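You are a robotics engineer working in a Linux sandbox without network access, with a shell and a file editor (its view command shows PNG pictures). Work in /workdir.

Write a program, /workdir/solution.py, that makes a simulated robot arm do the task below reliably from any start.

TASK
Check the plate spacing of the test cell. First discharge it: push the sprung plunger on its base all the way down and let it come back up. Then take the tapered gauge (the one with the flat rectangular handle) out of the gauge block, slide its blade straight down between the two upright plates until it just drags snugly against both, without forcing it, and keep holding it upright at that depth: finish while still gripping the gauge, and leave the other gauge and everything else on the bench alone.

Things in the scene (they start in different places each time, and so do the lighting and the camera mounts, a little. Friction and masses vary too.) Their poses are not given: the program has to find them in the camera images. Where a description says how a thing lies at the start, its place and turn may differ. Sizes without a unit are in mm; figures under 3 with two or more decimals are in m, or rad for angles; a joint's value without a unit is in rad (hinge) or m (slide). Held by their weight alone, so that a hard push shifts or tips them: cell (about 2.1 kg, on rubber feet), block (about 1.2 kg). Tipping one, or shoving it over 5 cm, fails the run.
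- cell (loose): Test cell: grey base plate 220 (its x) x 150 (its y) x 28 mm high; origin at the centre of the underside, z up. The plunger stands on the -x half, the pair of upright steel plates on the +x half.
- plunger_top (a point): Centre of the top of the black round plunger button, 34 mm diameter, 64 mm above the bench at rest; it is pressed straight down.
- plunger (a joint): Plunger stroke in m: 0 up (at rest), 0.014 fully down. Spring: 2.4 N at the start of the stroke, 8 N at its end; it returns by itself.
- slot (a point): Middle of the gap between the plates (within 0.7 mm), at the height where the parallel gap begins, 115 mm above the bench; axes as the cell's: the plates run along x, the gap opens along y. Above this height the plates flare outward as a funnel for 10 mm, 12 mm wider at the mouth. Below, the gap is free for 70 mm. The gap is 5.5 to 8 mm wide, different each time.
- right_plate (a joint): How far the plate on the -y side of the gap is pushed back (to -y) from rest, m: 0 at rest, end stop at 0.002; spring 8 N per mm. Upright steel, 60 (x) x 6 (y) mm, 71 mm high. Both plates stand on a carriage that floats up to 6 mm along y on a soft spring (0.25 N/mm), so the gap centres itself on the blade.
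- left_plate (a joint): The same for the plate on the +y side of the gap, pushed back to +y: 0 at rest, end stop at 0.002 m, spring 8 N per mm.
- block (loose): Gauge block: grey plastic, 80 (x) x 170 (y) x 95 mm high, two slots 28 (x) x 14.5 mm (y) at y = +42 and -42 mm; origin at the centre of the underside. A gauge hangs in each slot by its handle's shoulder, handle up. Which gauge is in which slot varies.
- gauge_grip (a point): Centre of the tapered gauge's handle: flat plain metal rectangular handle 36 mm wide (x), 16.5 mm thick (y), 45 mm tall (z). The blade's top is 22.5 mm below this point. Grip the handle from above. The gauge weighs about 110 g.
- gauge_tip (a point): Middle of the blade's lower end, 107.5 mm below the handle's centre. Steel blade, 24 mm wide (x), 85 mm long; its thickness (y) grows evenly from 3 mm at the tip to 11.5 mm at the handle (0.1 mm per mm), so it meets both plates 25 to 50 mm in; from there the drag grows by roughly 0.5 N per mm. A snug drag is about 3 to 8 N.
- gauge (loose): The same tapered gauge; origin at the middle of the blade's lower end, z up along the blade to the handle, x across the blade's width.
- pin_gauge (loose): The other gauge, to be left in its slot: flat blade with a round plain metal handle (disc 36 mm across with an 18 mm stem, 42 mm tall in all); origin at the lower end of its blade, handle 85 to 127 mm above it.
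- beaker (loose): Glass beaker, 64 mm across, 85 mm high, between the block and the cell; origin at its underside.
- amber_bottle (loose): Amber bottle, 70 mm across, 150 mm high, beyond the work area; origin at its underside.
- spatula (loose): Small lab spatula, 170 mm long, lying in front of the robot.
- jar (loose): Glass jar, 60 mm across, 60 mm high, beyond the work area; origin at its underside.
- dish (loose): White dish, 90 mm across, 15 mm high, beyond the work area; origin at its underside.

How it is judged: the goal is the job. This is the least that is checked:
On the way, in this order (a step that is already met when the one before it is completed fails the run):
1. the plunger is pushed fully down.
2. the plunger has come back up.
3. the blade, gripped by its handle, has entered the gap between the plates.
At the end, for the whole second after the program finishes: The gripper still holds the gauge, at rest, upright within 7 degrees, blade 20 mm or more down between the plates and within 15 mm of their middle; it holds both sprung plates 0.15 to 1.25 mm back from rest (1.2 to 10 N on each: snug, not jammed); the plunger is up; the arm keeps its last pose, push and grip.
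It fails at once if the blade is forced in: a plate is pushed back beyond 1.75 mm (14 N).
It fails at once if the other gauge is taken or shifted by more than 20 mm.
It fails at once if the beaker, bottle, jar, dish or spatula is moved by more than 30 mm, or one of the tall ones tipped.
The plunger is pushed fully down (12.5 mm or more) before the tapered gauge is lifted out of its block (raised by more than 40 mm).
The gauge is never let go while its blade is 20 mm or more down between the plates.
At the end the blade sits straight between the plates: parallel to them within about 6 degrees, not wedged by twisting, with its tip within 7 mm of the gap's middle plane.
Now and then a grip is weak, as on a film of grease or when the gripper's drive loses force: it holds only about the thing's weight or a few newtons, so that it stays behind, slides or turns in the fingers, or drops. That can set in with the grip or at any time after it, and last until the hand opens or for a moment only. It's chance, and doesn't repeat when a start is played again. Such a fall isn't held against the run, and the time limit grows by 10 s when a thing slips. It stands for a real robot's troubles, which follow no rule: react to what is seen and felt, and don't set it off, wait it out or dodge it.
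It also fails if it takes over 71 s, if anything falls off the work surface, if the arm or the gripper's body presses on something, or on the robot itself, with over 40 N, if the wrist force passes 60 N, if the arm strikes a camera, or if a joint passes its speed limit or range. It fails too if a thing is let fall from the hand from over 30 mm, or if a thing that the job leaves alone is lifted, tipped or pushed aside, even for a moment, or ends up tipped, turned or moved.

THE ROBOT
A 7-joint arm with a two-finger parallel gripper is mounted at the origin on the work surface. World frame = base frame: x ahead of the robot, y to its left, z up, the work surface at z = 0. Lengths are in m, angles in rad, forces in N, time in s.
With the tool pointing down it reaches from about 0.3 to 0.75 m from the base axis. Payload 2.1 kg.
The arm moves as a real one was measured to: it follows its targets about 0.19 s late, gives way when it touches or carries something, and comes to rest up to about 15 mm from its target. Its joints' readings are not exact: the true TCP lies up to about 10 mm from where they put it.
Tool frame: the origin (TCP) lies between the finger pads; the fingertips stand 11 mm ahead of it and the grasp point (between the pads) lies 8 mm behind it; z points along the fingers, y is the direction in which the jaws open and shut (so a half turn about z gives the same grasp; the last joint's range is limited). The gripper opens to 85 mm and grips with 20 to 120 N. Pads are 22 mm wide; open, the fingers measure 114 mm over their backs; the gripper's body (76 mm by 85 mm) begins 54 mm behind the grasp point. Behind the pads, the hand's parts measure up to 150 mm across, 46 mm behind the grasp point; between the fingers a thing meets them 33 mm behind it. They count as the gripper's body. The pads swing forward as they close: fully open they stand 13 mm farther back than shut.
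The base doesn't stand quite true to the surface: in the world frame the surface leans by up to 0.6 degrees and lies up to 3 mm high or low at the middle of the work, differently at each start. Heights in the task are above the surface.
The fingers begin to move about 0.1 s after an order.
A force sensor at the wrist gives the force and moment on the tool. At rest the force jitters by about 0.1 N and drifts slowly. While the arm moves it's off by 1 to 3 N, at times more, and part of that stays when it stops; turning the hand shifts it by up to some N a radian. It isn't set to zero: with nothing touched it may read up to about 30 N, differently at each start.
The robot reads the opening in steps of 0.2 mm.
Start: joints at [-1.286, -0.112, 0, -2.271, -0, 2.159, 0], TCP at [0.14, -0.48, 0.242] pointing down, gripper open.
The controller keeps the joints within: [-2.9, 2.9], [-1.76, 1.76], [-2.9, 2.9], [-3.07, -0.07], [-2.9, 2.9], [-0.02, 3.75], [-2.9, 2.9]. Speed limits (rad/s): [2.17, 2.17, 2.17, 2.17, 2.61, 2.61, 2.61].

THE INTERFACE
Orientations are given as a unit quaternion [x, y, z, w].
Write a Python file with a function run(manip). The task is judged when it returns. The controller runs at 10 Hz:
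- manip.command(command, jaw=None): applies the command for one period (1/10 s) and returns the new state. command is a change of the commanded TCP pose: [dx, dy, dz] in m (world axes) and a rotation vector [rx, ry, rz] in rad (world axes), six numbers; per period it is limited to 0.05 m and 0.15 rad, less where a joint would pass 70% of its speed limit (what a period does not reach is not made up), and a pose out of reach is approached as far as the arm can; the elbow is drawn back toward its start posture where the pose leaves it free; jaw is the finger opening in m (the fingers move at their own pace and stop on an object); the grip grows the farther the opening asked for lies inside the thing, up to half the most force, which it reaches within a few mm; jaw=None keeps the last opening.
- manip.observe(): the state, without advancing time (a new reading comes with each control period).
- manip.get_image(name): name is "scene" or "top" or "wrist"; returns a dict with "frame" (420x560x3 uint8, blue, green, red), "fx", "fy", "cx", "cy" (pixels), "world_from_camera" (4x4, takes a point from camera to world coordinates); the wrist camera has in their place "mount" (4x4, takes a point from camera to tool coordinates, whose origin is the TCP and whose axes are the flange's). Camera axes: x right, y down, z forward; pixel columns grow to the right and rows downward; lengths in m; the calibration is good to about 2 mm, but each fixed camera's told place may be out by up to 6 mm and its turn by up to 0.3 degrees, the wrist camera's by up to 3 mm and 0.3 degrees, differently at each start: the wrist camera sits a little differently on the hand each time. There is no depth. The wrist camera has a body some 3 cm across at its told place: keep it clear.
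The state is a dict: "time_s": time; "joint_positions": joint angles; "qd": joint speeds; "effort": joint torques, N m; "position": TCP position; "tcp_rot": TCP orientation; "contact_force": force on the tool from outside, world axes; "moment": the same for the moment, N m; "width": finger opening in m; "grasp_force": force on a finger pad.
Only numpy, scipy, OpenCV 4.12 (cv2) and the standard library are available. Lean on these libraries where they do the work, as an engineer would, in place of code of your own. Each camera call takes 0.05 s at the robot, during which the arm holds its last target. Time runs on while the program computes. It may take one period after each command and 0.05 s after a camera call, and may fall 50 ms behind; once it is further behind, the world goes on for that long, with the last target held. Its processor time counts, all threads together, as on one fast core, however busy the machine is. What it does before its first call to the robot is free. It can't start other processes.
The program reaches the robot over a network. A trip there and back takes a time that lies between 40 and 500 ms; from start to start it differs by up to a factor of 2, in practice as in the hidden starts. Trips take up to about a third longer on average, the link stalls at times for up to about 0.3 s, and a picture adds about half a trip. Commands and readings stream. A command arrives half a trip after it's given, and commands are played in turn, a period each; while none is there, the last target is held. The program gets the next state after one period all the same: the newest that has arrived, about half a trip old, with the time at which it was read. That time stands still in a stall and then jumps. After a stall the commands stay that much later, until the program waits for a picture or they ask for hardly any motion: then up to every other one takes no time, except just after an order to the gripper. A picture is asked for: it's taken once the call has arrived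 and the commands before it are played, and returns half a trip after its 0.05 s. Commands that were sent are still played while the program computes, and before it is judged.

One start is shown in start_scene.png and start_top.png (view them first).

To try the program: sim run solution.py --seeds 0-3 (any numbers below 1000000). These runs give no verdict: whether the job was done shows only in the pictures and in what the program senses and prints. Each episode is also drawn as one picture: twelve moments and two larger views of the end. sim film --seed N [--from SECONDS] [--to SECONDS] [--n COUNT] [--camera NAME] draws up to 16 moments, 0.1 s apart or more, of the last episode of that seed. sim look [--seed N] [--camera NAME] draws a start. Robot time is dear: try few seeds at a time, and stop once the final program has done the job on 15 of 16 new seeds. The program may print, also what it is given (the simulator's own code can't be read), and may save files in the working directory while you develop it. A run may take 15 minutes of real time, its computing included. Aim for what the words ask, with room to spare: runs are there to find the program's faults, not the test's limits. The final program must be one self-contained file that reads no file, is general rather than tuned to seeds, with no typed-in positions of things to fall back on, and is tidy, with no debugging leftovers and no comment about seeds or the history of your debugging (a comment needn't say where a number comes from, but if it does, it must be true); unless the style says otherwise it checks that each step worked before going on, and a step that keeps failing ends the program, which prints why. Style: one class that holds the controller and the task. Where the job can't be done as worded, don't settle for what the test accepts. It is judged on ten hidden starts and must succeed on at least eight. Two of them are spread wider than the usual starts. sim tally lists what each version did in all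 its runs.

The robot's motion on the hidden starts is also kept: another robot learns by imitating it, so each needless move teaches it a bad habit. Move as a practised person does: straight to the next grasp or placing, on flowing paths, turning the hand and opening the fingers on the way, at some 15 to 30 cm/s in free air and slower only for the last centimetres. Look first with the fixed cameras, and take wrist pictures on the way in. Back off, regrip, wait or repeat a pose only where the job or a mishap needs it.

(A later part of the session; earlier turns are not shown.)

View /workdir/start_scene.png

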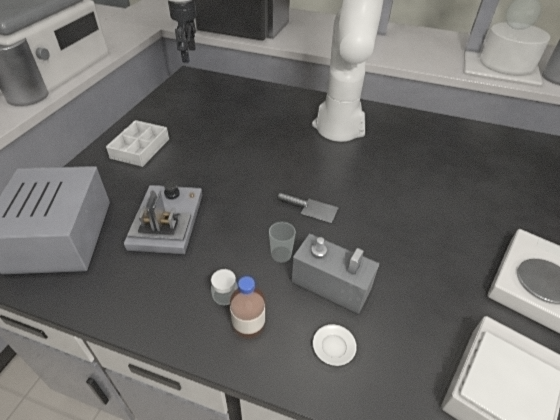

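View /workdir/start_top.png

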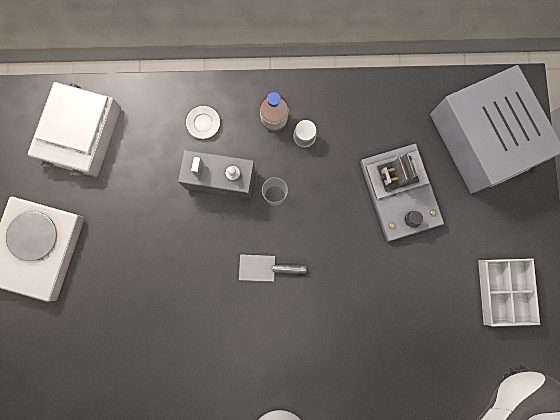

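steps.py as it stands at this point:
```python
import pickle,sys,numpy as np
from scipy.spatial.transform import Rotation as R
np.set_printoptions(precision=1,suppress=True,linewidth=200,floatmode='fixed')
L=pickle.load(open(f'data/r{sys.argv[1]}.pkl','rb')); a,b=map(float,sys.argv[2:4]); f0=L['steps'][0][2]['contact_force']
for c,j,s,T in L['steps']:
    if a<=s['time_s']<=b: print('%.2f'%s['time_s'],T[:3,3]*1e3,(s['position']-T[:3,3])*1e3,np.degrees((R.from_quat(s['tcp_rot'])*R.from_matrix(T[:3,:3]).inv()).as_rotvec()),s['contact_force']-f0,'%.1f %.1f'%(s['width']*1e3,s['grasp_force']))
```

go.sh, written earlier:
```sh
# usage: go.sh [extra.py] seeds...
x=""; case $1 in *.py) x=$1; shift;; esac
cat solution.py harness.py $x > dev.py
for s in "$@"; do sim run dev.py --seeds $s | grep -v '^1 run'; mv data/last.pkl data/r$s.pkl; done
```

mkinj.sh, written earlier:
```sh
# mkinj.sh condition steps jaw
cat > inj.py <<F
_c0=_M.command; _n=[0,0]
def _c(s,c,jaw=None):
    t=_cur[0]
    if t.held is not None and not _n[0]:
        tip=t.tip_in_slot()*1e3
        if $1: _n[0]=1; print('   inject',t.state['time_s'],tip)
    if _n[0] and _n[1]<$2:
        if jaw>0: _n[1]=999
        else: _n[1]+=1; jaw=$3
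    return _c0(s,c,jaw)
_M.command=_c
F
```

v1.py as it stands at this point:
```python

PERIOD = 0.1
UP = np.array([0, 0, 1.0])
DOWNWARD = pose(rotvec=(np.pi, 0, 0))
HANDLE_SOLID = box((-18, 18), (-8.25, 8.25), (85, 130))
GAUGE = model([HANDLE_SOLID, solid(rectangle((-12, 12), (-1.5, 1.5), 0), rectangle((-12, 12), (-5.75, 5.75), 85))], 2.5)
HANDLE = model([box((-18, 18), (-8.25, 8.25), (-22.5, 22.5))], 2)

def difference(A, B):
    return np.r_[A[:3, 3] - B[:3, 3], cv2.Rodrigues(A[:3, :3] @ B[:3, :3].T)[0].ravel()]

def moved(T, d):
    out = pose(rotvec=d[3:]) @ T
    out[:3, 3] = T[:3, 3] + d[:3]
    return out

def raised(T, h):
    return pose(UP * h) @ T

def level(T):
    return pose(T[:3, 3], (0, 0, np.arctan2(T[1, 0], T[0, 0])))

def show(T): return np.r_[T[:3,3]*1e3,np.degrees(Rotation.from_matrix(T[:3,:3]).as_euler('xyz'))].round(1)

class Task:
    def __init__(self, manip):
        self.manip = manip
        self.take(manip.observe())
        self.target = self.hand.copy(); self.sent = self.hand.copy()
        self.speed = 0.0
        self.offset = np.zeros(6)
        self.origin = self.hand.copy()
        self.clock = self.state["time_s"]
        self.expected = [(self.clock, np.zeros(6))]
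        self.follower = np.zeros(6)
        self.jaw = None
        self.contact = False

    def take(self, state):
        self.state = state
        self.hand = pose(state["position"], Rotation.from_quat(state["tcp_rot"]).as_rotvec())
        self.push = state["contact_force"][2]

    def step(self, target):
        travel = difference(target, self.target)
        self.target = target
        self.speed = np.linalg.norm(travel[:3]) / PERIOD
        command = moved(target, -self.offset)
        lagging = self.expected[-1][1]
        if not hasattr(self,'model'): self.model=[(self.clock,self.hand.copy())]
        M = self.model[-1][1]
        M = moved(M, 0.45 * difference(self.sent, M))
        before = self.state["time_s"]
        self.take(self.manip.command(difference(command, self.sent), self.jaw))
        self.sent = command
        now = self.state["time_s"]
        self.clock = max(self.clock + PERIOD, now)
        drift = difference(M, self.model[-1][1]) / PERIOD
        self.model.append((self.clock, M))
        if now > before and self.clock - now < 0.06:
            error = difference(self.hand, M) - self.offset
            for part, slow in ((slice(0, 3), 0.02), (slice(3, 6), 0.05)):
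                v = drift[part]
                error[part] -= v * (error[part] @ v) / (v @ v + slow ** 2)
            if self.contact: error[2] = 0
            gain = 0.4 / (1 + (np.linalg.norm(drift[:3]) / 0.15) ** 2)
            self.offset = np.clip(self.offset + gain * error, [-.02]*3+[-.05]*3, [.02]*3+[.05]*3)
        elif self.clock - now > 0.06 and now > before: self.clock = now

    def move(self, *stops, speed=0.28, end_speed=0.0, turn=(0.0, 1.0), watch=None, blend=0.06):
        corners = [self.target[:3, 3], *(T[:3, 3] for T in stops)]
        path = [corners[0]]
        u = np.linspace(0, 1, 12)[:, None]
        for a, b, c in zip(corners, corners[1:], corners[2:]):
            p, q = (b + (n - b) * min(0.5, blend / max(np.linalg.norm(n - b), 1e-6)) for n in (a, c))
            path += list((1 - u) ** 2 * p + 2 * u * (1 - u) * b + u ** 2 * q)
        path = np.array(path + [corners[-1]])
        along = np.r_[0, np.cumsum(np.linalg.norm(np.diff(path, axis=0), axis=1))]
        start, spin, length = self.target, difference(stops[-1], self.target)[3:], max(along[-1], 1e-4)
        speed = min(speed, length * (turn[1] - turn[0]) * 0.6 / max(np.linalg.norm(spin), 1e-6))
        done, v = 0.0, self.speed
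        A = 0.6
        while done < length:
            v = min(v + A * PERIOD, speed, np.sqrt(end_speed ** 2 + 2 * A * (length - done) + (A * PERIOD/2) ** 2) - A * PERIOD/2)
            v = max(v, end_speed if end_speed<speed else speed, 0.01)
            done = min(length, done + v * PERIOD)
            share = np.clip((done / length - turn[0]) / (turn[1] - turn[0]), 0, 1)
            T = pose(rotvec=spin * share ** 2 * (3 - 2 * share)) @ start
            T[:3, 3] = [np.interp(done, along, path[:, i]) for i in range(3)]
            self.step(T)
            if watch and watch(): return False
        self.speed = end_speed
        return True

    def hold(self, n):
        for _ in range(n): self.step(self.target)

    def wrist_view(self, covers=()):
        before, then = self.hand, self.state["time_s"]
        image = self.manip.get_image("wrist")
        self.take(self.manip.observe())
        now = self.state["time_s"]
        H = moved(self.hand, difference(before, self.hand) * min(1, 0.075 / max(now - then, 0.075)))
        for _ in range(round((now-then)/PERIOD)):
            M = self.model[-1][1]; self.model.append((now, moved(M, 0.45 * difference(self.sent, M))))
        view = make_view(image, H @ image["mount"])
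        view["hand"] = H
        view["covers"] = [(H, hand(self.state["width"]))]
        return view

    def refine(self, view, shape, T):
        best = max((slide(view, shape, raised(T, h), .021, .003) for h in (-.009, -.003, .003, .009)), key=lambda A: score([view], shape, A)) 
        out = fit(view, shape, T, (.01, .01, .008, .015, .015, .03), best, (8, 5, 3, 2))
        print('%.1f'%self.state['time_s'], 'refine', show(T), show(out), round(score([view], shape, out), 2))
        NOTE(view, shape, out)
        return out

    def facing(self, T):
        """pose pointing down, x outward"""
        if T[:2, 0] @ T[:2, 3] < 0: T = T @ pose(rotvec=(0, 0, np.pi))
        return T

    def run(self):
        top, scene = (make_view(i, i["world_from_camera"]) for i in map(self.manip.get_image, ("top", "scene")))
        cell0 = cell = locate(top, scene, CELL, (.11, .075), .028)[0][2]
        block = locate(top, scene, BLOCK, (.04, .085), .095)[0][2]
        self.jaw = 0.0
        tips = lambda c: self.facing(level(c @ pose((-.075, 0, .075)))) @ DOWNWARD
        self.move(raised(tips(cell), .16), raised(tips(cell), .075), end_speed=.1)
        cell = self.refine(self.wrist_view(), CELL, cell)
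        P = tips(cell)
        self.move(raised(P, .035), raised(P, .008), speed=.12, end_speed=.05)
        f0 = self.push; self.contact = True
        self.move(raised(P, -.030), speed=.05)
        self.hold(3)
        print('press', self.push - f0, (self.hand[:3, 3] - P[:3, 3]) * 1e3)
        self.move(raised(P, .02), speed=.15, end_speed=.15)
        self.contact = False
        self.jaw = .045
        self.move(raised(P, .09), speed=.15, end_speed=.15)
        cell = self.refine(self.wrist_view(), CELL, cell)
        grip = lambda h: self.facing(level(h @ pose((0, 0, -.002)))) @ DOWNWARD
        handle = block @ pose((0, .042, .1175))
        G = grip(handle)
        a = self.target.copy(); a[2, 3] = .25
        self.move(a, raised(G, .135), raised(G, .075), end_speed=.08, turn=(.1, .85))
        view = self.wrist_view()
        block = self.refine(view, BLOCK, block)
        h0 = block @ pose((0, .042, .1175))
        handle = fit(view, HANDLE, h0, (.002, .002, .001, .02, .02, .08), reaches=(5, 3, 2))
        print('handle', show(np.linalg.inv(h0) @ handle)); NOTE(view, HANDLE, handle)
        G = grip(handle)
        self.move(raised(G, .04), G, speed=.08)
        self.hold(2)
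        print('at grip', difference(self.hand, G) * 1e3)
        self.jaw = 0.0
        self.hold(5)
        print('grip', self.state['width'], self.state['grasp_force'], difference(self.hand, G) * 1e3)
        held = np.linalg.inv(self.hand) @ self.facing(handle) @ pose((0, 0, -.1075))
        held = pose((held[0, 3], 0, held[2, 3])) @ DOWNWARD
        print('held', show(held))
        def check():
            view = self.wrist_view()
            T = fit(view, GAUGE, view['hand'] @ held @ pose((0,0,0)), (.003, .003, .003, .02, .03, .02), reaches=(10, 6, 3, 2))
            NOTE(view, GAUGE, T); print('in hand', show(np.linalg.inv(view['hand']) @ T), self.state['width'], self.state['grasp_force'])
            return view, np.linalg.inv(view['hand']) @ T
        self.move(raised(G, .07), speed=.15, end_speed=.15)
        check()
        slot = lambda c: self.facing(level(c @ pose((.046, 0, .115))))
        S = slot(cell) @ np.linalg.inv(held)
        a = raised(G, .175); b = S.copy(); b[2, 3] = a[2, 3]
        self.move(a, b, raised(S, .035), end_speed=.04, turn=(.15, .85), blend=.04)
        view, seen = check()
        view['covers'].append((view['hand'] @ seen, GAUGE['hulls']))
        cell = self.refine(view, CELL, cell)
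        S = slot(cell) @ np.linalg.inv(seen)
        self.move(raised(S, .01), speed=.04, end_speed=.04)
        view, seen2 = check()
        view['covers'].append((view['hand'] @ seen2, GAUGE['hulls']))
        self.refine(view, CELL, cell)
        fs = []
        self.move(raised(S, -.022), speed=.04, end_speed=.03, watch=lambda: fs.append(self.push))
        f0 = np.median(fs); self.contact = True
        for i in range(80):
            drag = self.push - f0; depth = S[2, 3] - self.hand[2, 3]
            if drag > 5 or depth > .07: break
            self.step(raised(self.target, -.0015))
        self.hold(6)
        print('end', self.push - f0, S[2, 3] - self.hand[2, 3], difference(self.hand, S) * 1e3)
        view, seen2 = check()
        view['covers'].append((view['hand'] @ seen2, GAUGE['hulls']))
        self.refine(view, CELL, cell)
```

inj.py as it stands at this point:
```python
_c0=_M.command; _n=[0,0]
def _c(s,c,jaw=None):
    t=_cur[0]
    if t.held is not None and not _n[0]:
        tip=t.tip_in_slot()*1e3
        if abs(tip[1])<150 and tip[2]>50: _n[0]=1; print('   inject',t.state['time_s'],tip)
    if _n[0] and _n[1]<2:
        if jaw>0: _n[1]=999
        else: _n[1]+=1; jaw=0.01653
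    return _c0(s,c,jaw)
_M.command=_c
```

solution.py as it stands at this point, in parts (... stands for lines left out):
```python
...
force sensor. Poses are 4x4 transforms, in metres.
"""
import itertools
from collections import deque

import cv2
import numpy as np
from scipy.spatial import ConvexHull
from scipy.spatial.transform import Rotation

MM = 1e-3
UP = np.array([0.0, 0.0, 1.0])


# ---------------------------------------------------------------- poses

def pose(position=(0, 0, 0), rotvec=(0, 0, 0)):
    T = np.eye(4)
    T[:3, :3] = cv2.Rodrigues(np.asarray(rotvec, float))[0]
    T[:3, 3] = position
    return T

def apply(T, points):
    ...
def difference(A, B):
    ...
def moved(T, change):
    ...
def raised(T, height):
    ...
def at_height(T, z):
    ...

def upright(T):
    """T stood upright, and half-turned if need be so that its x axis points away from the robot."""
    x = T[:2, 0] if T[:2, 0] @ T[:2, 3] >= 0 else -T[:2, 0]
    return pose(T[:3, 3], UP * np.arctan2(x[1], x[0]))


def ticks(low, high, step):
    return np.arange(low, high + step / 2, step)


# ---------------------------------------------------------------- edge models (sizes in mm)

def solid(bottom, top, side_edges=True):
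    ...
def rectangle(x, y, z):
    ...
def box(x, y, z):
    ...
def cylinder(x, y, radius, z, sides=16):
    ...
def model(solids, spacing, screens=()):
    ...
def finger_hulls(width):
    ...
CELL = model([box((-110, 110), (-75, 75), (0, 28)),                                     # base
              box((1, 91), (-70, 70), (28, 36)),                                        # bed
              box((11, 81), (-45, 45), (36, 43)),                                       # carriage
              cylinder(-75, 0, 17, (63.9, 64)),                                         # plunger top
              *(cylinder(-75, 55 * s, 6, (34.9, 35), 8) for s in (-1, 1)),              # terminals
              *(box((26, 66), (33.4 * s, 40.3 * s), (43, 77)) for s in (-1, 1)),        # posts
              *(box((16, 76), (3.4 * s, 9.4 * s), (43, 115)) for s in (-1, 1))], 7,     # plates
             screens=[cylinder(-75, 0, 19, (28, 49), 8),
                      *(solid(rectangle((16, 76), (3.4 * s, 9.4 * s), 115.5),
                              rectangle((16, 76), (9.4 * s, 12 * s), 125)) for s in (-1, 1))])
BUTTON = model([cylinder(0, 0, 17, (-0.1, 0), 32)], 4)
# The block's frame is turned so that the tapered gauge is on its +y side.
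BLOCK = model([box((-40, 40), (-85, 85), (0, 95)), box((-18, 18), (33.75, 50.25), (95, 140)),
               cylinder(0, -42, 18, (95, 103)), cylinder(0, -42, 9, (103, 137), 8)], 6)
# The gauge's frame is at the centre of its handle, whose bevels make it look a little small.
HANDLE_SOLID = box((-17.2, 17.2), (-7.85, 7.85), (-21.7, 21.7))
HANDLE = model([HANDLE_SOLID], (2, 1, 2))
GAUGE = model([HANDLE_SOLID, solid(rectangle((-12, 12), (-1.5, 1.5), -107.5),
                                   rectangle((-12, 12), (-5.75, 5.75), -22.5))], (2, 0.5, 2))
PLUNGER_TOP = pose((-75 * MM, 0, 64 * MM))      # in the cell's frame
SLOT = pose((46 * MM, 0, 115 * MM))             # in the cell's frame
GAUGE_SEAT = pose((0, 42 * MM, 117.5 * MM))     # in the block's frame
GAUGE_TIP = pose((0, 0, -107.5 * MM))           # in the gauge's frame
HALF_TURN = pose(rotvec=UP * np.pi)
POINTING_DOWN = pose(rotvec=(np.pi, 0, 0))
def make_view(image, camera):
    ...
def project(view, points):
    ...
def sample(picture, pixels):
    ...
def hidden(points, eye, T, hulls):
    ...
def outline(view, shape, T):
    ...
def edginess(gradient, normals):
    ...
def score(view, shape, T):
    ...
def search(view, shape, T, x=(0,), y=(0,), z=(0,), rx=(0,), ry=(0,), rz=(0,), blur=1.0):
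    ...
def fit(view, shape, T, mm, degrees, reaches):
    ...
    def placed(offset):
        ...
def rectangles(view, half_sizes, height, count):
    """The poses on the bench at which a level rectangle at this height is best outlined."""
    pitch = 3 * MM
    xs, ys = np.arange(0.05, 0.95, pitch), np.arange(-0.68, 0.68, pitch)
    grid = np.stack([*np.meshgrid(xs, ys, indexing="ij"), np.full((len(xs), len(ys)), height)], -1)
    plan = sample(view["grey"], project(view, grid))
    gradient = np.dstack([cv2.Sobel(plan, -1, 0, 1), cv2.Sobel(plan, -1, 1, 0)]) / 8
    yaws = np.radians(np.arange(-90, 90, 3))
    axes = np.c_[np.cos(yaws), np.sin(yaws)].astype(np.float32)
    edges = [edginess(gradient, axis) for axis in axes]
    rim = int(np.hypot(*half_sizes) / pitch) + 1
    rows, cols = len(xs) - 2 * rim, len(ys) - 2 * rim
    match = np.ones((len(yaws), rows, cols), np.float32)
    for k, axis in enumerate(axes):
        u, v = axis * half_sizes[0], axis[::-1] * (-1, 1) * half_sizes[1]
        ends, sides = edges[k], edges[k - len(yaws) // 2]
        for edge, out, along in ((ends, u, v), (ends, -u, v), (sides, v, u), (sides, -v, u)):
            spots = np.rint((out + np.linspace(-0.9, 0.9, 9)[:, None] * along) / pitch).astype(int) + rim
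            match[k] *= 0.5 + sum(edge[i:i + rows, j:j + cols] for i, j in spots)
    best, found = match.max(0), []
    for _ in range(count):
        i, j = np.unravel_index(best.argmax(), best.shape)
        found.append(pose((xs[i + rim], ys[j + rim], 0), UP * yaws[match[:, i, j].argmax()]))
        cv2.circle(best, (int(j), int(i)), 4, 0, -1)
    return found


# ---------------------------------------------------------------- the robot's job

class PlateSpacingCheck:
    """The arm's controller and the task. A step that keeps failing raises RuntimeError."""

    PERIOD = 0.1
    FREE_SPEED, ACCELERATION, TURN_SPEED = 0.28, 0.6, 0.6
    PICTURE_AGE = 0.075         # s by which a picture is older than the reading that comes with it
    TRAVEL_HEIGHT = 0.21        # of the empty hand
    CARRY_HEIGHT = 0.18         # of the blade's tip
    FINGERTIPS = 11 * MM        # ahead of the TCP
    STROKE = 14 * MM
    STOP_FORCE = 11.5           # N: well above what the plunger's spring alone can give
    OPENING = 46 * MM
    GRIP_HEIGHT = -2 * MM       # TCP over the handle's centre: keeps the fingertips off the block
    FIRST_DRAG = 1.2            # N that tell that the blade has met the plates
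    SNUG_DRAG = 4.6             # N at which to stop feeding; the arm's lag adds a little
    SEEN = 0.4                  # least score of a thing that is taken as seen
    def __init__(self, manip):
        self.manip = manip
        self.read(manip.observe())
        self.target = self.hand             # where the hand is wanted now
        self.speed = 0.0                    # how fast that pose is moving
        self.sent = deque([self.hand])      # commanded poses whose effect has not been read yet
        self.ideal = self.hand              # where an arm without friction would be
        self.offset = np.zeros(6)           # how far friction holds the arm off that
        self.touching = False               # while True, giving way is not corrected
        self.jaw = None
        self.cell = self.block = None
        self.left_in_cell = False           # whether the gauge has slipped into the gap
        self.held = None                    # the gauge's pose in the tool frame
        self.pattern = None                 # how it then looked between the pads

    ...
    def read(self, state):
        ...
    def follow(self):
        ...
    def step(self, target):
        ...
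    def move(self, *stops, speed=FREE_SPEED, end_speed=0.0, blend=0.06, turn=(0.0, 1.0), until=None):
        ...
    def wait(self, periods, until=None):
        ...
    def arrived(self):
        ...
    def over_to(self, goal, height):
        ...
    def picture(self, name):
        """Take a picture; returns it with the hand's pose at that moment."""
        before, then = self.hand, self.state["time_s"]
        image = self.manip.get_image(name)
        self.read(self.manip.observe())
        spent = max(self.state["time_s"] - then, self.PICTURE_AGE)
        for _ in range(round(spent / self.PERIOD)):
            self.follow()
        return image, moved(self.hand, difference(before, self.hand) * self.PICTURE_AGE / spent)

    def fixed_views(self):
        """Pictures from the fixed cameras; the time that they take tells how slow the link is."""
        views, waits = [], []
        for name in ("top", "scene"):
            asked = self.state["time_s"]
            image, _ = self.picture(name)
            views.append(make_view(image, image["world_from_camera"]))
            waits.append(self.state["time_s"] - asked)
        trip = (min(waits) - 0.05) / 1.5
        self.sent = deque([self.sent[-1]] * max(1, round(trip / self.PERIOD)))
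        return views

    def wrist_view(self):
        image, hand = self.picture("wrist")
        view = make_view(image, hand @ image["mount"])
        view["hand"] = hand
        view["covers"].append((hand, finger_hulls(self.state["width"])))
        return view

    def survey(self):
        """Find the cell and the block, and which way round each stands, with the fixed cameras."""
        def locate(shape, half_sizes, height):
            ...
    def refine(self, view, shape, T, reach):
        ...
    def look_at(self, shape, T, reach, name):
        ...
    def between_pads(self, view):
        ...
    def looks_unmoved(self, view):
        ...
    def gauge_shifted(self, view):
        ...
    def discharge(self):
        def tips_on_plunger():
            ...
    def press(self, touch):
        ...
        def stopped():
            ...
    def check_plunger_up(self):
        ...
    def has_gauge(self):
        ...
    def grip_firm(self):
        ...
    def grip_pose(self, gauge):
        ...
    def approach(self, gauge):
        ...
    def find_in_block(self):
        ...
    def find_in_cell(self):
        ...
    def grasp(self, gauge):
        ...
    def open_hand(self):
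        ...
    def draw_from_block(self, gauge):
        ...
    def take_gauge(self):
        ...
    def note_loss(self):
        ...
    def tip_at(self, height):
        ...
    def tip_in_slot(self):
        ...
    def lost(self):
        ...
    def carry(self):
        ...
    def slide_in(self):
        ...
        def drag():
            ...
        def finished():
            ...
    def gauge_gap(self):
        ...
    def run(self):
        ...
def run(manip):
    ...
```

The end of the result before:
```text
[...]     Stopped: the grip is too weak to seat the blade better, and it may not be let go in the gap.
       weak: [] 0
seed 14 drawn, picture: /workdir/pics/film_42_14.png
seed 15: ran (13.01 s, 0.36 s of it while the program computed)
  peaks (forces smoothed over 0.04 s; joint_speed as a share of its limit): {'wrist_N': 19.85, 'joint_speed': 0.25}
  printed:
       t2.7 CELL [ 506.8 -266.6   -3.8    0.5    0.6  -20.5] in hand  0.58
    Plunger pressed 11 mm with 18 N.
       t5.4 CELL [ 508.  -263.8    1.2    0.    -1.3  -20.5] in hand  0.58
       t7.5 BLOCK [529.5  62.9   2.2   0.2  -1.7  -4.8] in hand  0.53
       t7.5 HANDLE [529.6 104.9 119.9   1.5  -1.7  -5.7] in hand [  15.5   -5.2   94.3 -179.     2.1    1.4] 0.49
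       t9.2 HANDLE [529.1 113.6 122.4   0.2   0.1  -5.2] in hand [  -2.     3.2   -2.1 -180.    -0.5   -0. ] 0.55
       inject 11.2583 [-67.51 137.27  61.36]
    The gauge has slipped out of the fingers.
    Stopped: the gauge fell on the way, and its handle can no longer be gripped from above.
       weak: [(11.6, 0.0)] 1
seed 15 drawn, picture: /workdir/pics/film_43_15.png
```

```bash
cd /workdir; python3 steps.py 15 6.8 10.5
```

View /workdir/m.png

View /workdir/m0.png

```text
6.90 [524.5  94.5 233.9] [-28.2 -76.0   5.5] [-0.3 -0.5 -0.4] [-2.8  1.3  0.8] 45.9 0.0
7.00 [527.9 107.6 218.5] [-30.2 -86.8  20.8] [-0.2 -0.5 -0.3] [-3.8 -2.0  0.4] 45.9 0.0
7.10 [528.0 107.9 202.3] [-26.4 -78.0  37.1] [-0.0 -0.5 -0.2] [-2.6 -2.7  0.5] 45.9 0.0
7.20 [528.0 107.9 191.0] [-20.8 -55.8  47.9] [ 0.3 -0.6  0.1] [-1.6 -2.3 -0.1] 45.9 0.0
7.63 [528.4 107.1 182.1] [-10.3   6.5  12.4] [0.9 1.1 0.7] [-2.8 -1.1 -1.0] 45.9 0.0
7.73 [528.9 106.3 173.1] [-9.3  4.7 14.1] [1.0 1.3 0.7] [-2.9 -1.1 -0.7] 45.9 0.0
7.83 [529.2 105.6 164.1] [-7.3  2.9 18.7] [0.9 1.2 0.7] [-3.0 -0.8  0.5] 45.9 0.0
7.92 [529.4 105.2 155.1] [-4.2  1.3 23.2] [0.6 0.8 0.7] [-2.2 -1.2  1.0] 45.9 0.0
8.03 [529.6 105.0 146.1] [-0.6  0.2 24.7] [0.4 0.5 0.4] [-2.5 -0.5  1.0] 45.9 0.0
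8.13 [529.6 104.9 137.1] [ 1.3 -0.0 24.8] [0.4 0.3 0.2] [-3.1  0.2  1.0] 45.9 0.0
8.23 [529.6 104.9 128.1] [ 2.0  0.2 23.9] [0.3 0.3 0.1] [-2.3 -0.7  0.1] 45.9 0.0
8.33 [529.6 104.9 122.7] [ 1.8  0.8 19.5] [0.3 0.3 0.1] [-3.5 -0.4 -0.5] 45.9 0.0
8.43 [529.6 104.9 120.5] [ 1.3  1.1 13.2] [0.2 0.3 0.1] [-3.1 -0.8 -0.4] 45.9 0.0
8.53 [529.6 104.9 118.5] [0.6 1.4 7.3] [0.2 0.4 0.1] [-3.0 -0.6 -0.5] 45.9 0.0
8.63 [529.6 104.9 117.9] [0.4 1.3 3.8] [0.2 0.4 0.1] [-2.6  0.0 -0.0] 45.9 0.0
8.73 [529.6 104.9 117.9] [0.6 1.0 1.9] [0.1 0.3 0.0] [-2.5 -0.4  0.0] 45.9 0.0
8.83 [529.6 104.9 117.9] [1.0 0.9 1.6] [0.1 0.2 0.1] [-3.8  1.5  2.2] 39.0 2.2
8.93 [529.6 104.9 117.9] [2.2 6.9 2.8] [ 0.2 -0.3  0.4] [-2.7  4.5  3.2] 24.0 2.4
9.03 [529.6 104.9 117.9] [ 1.8 12.2  2.4] [ 0.2 -0.5  0.6] [-2.3  1.3 -0.8] 15.7 59.6
9.25 [531.4 117.0 126.4] [ 0.1 -1.2 -6.2] [-0.1 -0.0 -0.1] [-4.1  4.3  4.8] 15.7 60.6
9.35 [531.4 117.0 138.4] [  0.1  -1.2 -18.2] [-0.2 -0.0 -0.1] [-3.4  4.2  1.5] 15.7 60.1
9.45 [531.4 117.0 154.4] [  0.2  -1.2 -33.9] [-0.2 -0.1 -0.1] [-3.3  4.4 -3.2] 15.7 59.4
9.55 [531.4 117.0 170.4] [  1.1  -1.4 -47.4] [-0.2 -0.3 -0.1] [-3.2  3.3 -4.2] 15.7 59.3
9.65 [531.4 117.0 186.4] [  2.7  -2.2 -54.2] [-0.3 -0.4 -0.4] [-4.1  3.5 -4.0] 15.7 59.3
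9.75 [531.4 117.0 195.4] [  2.7  -3.2 -48.7] [-0.4 -0.2 -0.7] [-3.8  1.6 -3.6] 15.7 59.4
9.96 [531.4 117.0 210.4] [  1.8  -5.4 -31.4] [-0.6 -0.4 -1.0] [-3.3  2.3 -1.2] 15.7 59.4
10.07 [531.4 117.0 231.4] [  1.2  -5.9 -43.8] [-0.7 -0.7 -1.0] [-2.2  2.0 -2.2] 15.7 59.5
10.17 [531.6 113.2 257.8] [  1.1  -2.7 -61.4] [-0.7 -0.6 -0.9] [-3.3 -1.0 -3.2] 15.7 59.7
10.27 [532.7  93.1 276.2] [  0.7  16.1 -64.2] [-0.8 -0.3 -0.6] [-3.9 -0.9 -1.9] 15.7 59.8
10.37 [534.2  65.7 281.1] [  1.4  37.9 -45.8] [-1.0 -0.3  0.1] [-2.8  1.6 -1.0] 15.7 59.8
10.47 [535.8  37.7 281.2] [  1.8  52.1 -22.4] [-1.0 -0.6  1.1] [-2.3  1.3  1.2] 15.7 59.8
```

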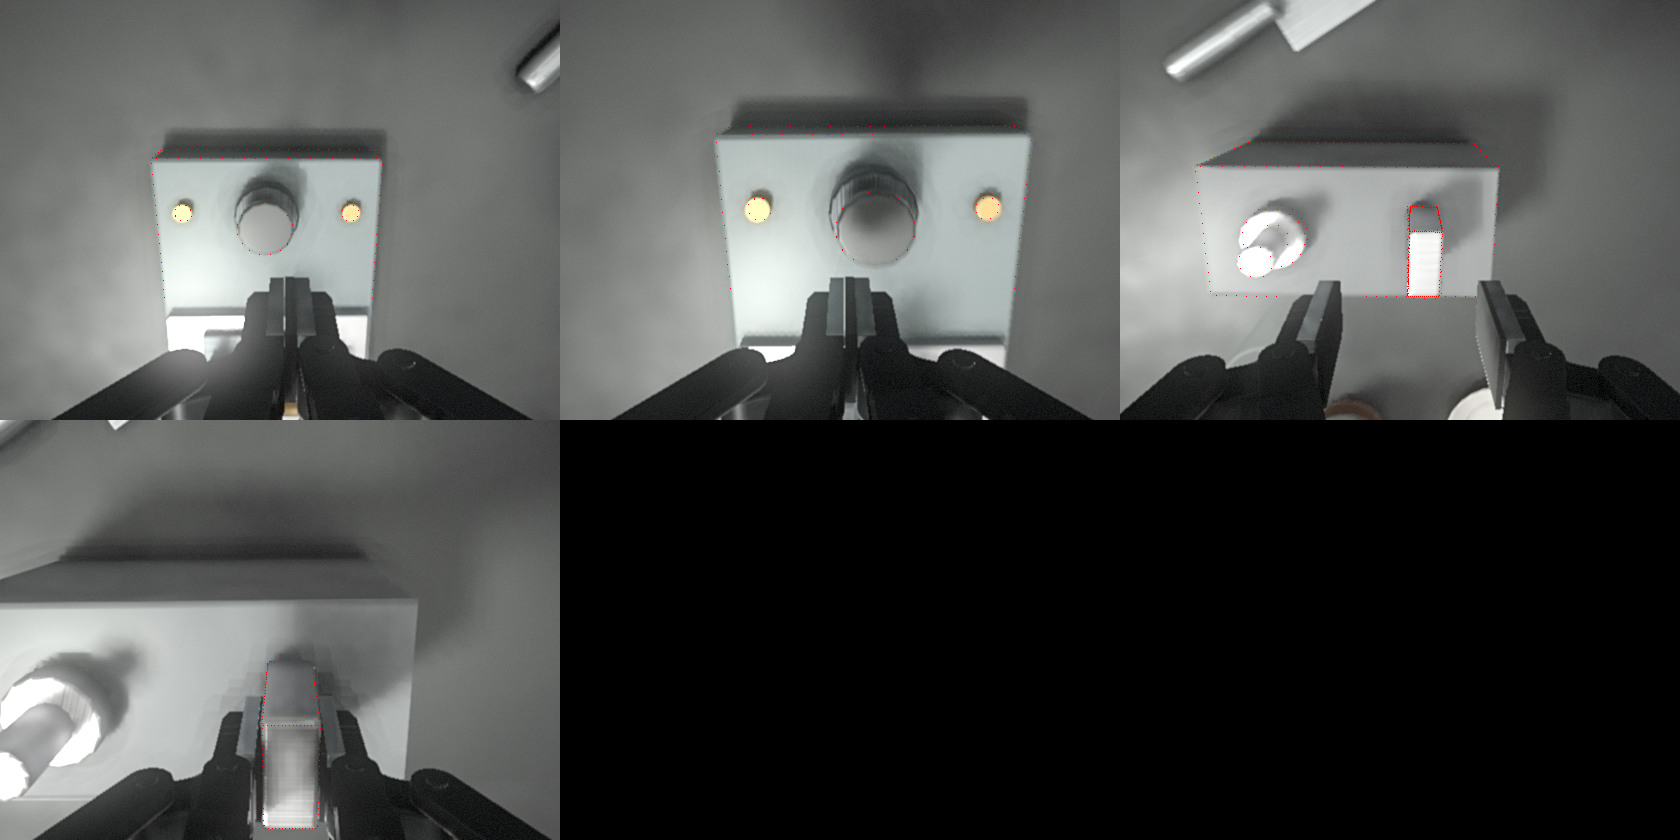

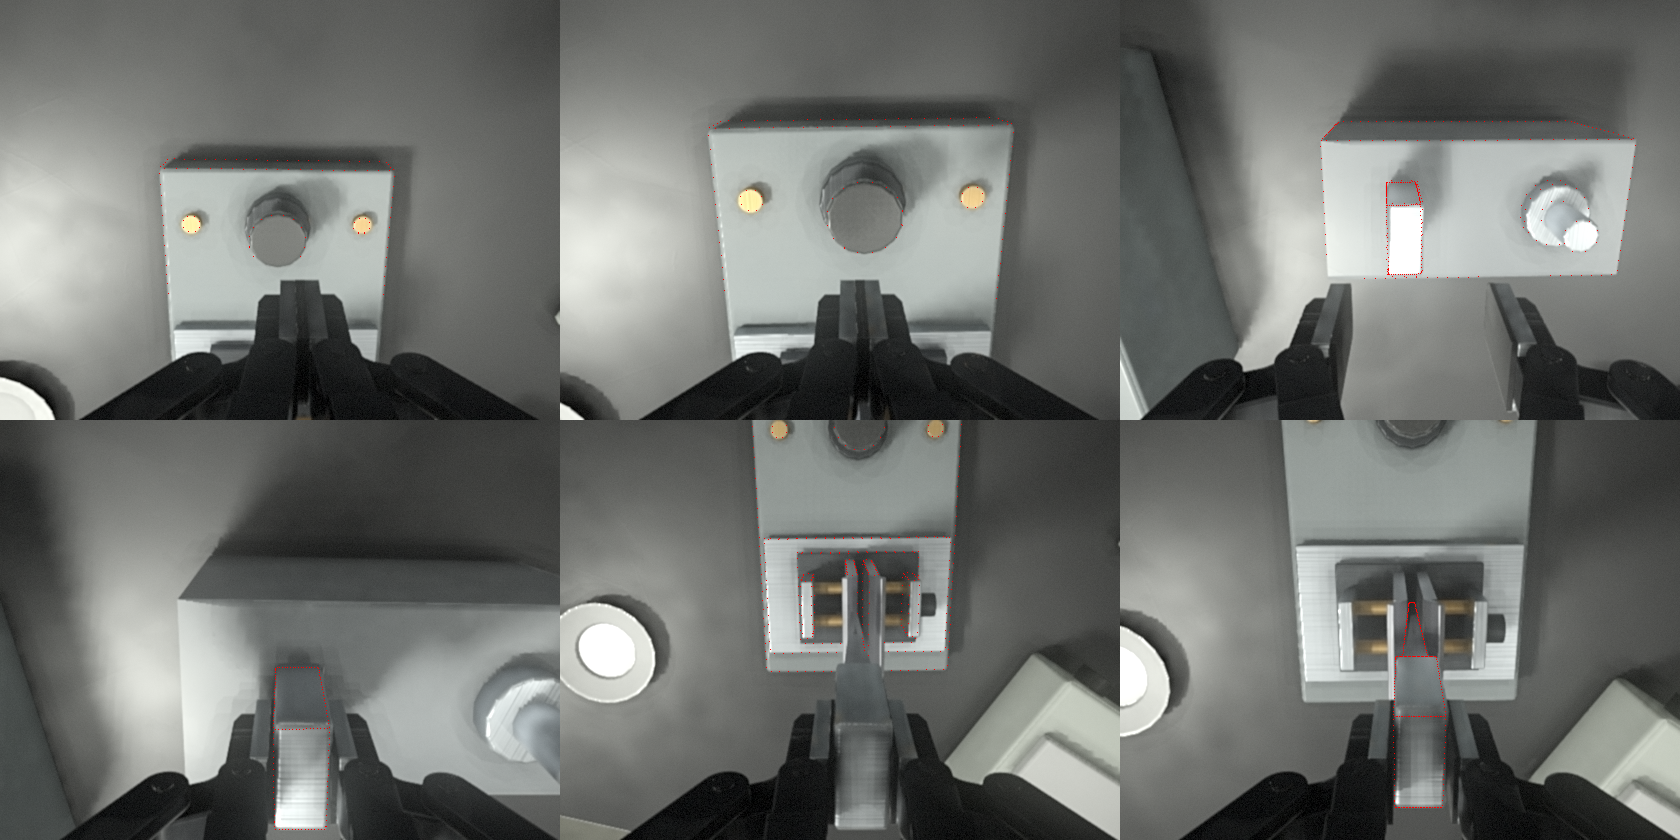

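```bash
cd /workdir; cat > t8.py <<'E'
from solution import *
from scipy.interpolate import CubicHermiteSpline
import pickle,glob
np.set_printoptions(precision=1,suppress=True,linewidth=170,floatmode='fixed')
LINKS=((0,0.333,0),(0,0,-90),(0,0.316,90),(0.0825,0,90),(-0.0825,0.384,-90),(0,0,90),(0.088,0,90))
def flange(q):
    T=np.eye(4)
    for (a,d,al),x in zip(LINKS,q): T=T@pose((a,0,0),(np.radians(al),0,0))@pose((0,0,d),(0,0,x))
    return T
H=lambda s:pose(s['position'],Rotation.from_quat(s['tcp_rot']).as_rotvec())
def at(a,s,age):
    q=CubicHermiteSpline([a['time_s'],s['time_s']],[a['joint_positions'],s['joint_positions']],[a['qd'],s['qd']])(s['time_s']-age)
    return flange(q)@np.linalg.inv(flange(s['joint_positions']))@H(s)
PADS=model([box((-11,11),(-6.7,6.7),(-26,8))],(9,2,1))
PADS2=model([box((-11,11),(-6.7,-1),(-26,8)),box((-11,11),(1,6.7),(-26,8))],(20,2,1))
ages=(.05,.06,.075,.09); out=[]
truth={1:2.2,2:.2,3:.7,9:-.3,11:.1,22:.2,5:.1,7:1.8,12:1.1,6:0,8:1.7,13:-.6,14:.3,15:3.2}
for sd in truth:
    L=pickle.load(open(f'data/r{sd}.pkl','rb')); P=L['pics']; W=[p for p in P if p[0]=='wrist']
    if sd==1: print([ (np.linalg.inv(flange(s[2]['joint_positions']))@H(s[2]))[:3,3]*1e3 for s in L['steps'][::50]])
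    top=make_view(P[0][1],P[0][1]['world_from_camera'])
    cell=max((fit(top,CELL,r@t,(5,5,1),(.1,.1,3),(2,2)) for r in rectangles(top,(.11,.075),.028,1) for t in (np.eye(4),HALF_TURN)),key=lambda T:score(top,CELL,T))
    E=[]
    for _,im,a,s in W[:2]:
        h=at(a,s,.07); v=make_view(im,h@im['mount']); v['covers']=[(h,finger_hulls(s['width']))]
        cell=PlateSpacingCheck.refine(PlateSpacingCheck,v,CELL,cell,28)
        E.append([(at(a,s,g)@np.linalg.inv(h)@cell@PLUNGER_TOP)[:3,3]*1e3 for g in ages])
    d=np.array(E[1])-E[0]; out.append(d)
    im=W[0][1]; v=make_view(im,im['mount']); r=[]
    for M in (PADS,PADS2):
        T=search(v,M,np.eye(4),x=ticks(-3,3,1),y=ticks(-4,4,.25),z=(-2,0,2),blur=.5); r+=[T[:3,3]*1e3,round(float(score(v,M,T)),2)]
    print(sd,'dz',d[:,2],'dy',d[:,1],'| cam y',truth[sd],*r)
print(np.mean(out,0),np.std(out,0))
E
python3 t8.py
```

```text
[array([  0.0,  -0.0, 269.4]), array([ -0.0,  -0.0, 269.4]), array([  0.0,  -0.0, 269.4]), array([  0.0,  -0.0, 269.4])]
1 dz [11.7  8.2  2.7 -3.0] dy [0.4 0.5 0.7 0.9] | cam y 2.2 [2.0 2.5 2.0] 0.65 [2.0 2.8 2.0] 0.44
2 dz [10.8  6.9  1.1 -4.7] dy [1.9 1.8 1.6 1.4] | cam y 0.2 [3.0 0.0 2.0] 0.64 [3.0 0.2 2.0] 0.54
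3 dz [14.4 10.6  4.7 -1.2] dy [1.7 1.8 2.0 2.3] | cam y 0.7 [0.0 0.5 0.0] 0.7 [-1.0  0.5 -2.0] 0.52
9 dz [ 9.3  5.7  0.2 -5.5] dy [0.7 0.9 1.2 1.6] | cam y -0.3 [ 1.0 -0.8  2.0] 0.57 [ 1.0 -0.8  2.0] 0.43
11 dz [11.8  8.2  2.6 -3.0] dy [0.6 0.7 0.9 1.1] | cam y 0.1 [2.0 0.0 2.0] 0.58 [2.0 0.0 2.0] 0.46
22 dz [11.7  8.4  3.3 -1.9] dy [-0.4 -0.2  0.1  0.5] | cam y 0.2 [0.0 0.2 0.0] 0.61 [0.0 0.2 0.0] 0.49
5 dz [ 8.2  4.8 -0.4 -5.6] dy [1.9 2.0 2.1 2.3] | cam y 0.1 [-2.0  0.0  2.0] 0.63 [-2.0  0.0  2.0] 0.53
7 dz [ 7.5  3.7 -2.1 -7.8] dy [0.0 0.2 0.6 1.0] | cam y 1.8 [0.0 1.5 0.0] 0.66 [0.0 1.5 0.0] 0.59
12 dz [11.5  7.5  1.6 -4.4] dy [0.7 0.9 1.4 2.0] | cam y 1.1 [-1.0  0.8  0.0] 0.61 [-1.0  0.8  0.0] 0.6
6 dz [11.7  8.2  2.8 -2.5] dy [2.4 2.5 2.7 3.0] | cam y 0 [ 1.0 -0.5  0.0] 0.55 [1.0 0.0 0.0] 0.37
8 dz [ 8.7  5.4  0.5 -4.3] dy [1.9 2.1 2.5 3.0] | cam y 1.7 [0.0 1.8 0.0] 0.66 [0.0 1.5 0.0] 0.45
13 dz [ 8.1  4.8 -0.2 -5.2] dy [0.6 0.7 1.0 1.4] | cam y -0.6 [-1.0 -1.0 -2.0] 0.58 [ 1.0 -1.0  2.0] 0.44
14 dz [ 7.7  3.7 -2.3 -8.3] dy [1.2 1.4 1.9 2.5] | cam y 0.3 [1.0 0.0 0.0] 0.57 [2.0 0.0 2.0] 0.38
15 dz [11.4  7.8  2.4 -3.0] dy [3.0 3.1 3.3 3.7] | cam y 3.2 [-1.0 -2.3 -2.0] 0.47 [-1.0  3.3 -2.0] 0.38
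[[-1.5  1.2 10.3]
 [-1.3  1.3  6.7]
 [-1.0  1.6  1.2]
 [-0.7  1.9 -4.3]] [[1.0 0.9 2.0]
 [1.0 0.9 2.0]
 [1.0 0.9 2.0]
 [1.0 0.9 2.0]]
```

```bash
cd /workdir; python3 - <<'E'
s=open('solution.py').read()
def rep(a,b):
    global s
    assert s.count(a)==1,a
    s=s.replace(a,b)
rep('from scipy.spatial import ConvexHull\n','from scipy.interpolate import CubicHermiteSpline\nfrom scipy.spatial import ConvexHull\n')
rep('''UP = np.array([0.0, 0.0, 1.0])
''','''UP = np.array([0.0, 0.0, 1.0])
# The arm's links as modified Denavit-Hartenberg parameters: length, offset, twist in degrees.
LINKS = ((0, 0.333, 0), (0, 0, -90), (0, 0.316, 90), (0.0825, 0, 90), (-0.0825, 0.384, -90), (0, 0, 90),
         (0.088, 0, 90))
''')
rep('''def ticks(low''','''def last_link(joints):
    T = np.eye(4)
    for (length, offset, twist), angle in zip(LINKS, joints):
        T = T @ pose((length, 0, 0), (np.radians(twist), 0, 0)) @ pose(UP * offset, UP * angle)
    return T


def ticks(low''')
rep('''# The block's frame is turned''','''SHUT_PADS = model([box((-11, 11), (s, 6.7 * s), (-26, 8)) for s in (-1, 1)], (20, 2, 1))
# The block's frame is turned''')
a=s.index('        before, then = self.hand'); b=s.index('    def fixed_views')
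s=s[:a]+'''        before = self.state
        image = self.manip.get_image(name)
        self.read(self.manip.observe())
        times, joints, speeds = ([state[key] for state in (before, self.state)]
                                 for key in ("time_s", "joint_positions", "qd"))
        if times[1] - times[0] < self.PICTURE_AGE:
            return image, self.hand
        for _ in range(round((times[1] - times[0]) / self.PERIOD)):
            self.follow()
        then = CubicHermiteSpline(times, joints, speeds)(times[1] - self.PICTURE_AGE)
        return image, last_link(then) @ np.linalg.inv(last_link(joints[1])) @ self.hand

'''+s[b:]
rep('''    def wrist_view(self):
        image, hand = self.picture("wrist")
        view = make_view(image, hand @ image["mount"])
''','''    def true_mount(self, image):
        """The wrist camera's mount, corrected sideways so that the shut pads appear where they are."""
        view = make_view(image, image["mount"])
        pads = search(view, SHUT_PADS, np.eye(4), x=ticks(-3, 3, 1), y=ticks(-4, 4, 0.25), z=(-2, 0, 2), blur=0.5)
        error = pads[1, 3] if score(view, SHUT_PADS, pads) > 0.3 else 0
        return pose((0, -error, 0)) @ image["mount"]

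    def wrist_view(self):
        image, hand = self.picture("wrist")
        if self.mount is None:
            self.mount = self.true_mount(image)
        view = make_view(image, hand @ self.mount)
''')
rep('''        self.jaw = None
''','''        self.jaw = None
        self.mount = None                   # of the wrist camera, known after its first picture
''')
rep("PICTURE_AGE = 0.075","PICTURE_AGE = 0.077")
rep("OPENING = 46","OPENING = 50")
open('solution.py','w').write(s)
E
sh mkinj.sh "abs(tip[1])<150 and tip[2]>50" 2 0.016505; sh go.sh inj.py 15; sh mkinj.sh "t.hand[2,3]>.135" 2 0.01651; sh go.sh inj.py 16
```

```text
seed 15: ran (13.01 s, 0.35 s of it while the program computed)
  peaks (forces smoothed over 0.04 s; joint_speed as a share of its limit): {'wrist_N': 19.63, 'joint_speed': 0.25}
  printed:
       t2.7 CELL [ 508.9 -262.7   -3.5    0.6    0.4  -20.3] in hand  0.59
    Plunger pressed 11 mm with 18 N.
       t5.4 CELL [ 509.2 -261.1    2.2   -0.1   -1.1  -20.7] in hand  0.59
       t7.5 BLOCK [531.   74.9   5.8   0.3  -1.9  -4.8] in hand  0.54
       t7.5 HANDLE [530.9 116.3 123.7   0.8  -1.8  -5.8] in hand [  14.    -4.5   94.7 -179.9    2.2    1.5] 0.51
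       t9.2 HANDLE [529.2 118.  123.5  -0.   -0.   -5.7] in hand [  -3.5   -0.1   -0.6 -180.     0.     0. ] 0.53
       inject 11.2583 [-69.02 142.17  61.22]
    The gauge has slipped out of the fingers.
    Stopped: the gauge fell on the way, and its handle can no longer be gripped from above.
       weak: [(11.6, 0.0)] 1
seed 15 drawn, picture: /workdir/pics/film_44_15.png
seed 16: ran (22.36 s, 0.36 s of it while the program computed)
  peaks (forces smoothed over 0.04 s; joint_speed as a share of its limit): {'wrist_N': 17.71, 'joint_speed': 0.5}
  printed:
       t4.2 CELL [458.6 264.8   7.6  -0.2  -0.6  -6.9] in hand  0.57
    Plunger pressed 15 mm with 16 N.
       t6.9 CELL [457.6 267.2   8.8   0.   -1.   -6.7] in hand  0.62
       t9.5 BLOCK [ 560.  -189.6   10.6    1.1   -0.4 -139.3] in hand  0.65
       t9.5 HANDLE [ 586.6 -219.5  129.4    1.5   -0.6 -141.5] in hand [   1.1   10.6   82.4 -177.8   -0.9 -178.6] 0.49
       t11.2 HANDLE [ 587.4 -219.7  131.3    0.3   -0.2   38.9] in hand [  -2.    -0.    -3.4 -179.9   -0.3   -0.2] 0.59
       inject 11.6833 [ 143.3  -463.96  -87.54]
    The grip is weak: gripping again.
       t14.2 HANDLE [ 588.8 -218.5  130.3    0.2    0.    38.6] in hand [   1.6   -0.1   -1.8 -179.8    0.    -0.1] 0.60
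       t18.0 CELL [461.3 262.5   6.1  -0.5  -1.3  -6.9] in hand  0.70
    Blade 41 mm down with 6.3 N of drag, 2.8 mm along and 0.7 mm across from the middle, leaning 0.7 degrees.
    Done: the gauge is held snugly between the plates.
       weak: [(12.1, 0.0)] 1
seed 16 drawn, picture: /workdir/pics/film_45_16.png
```

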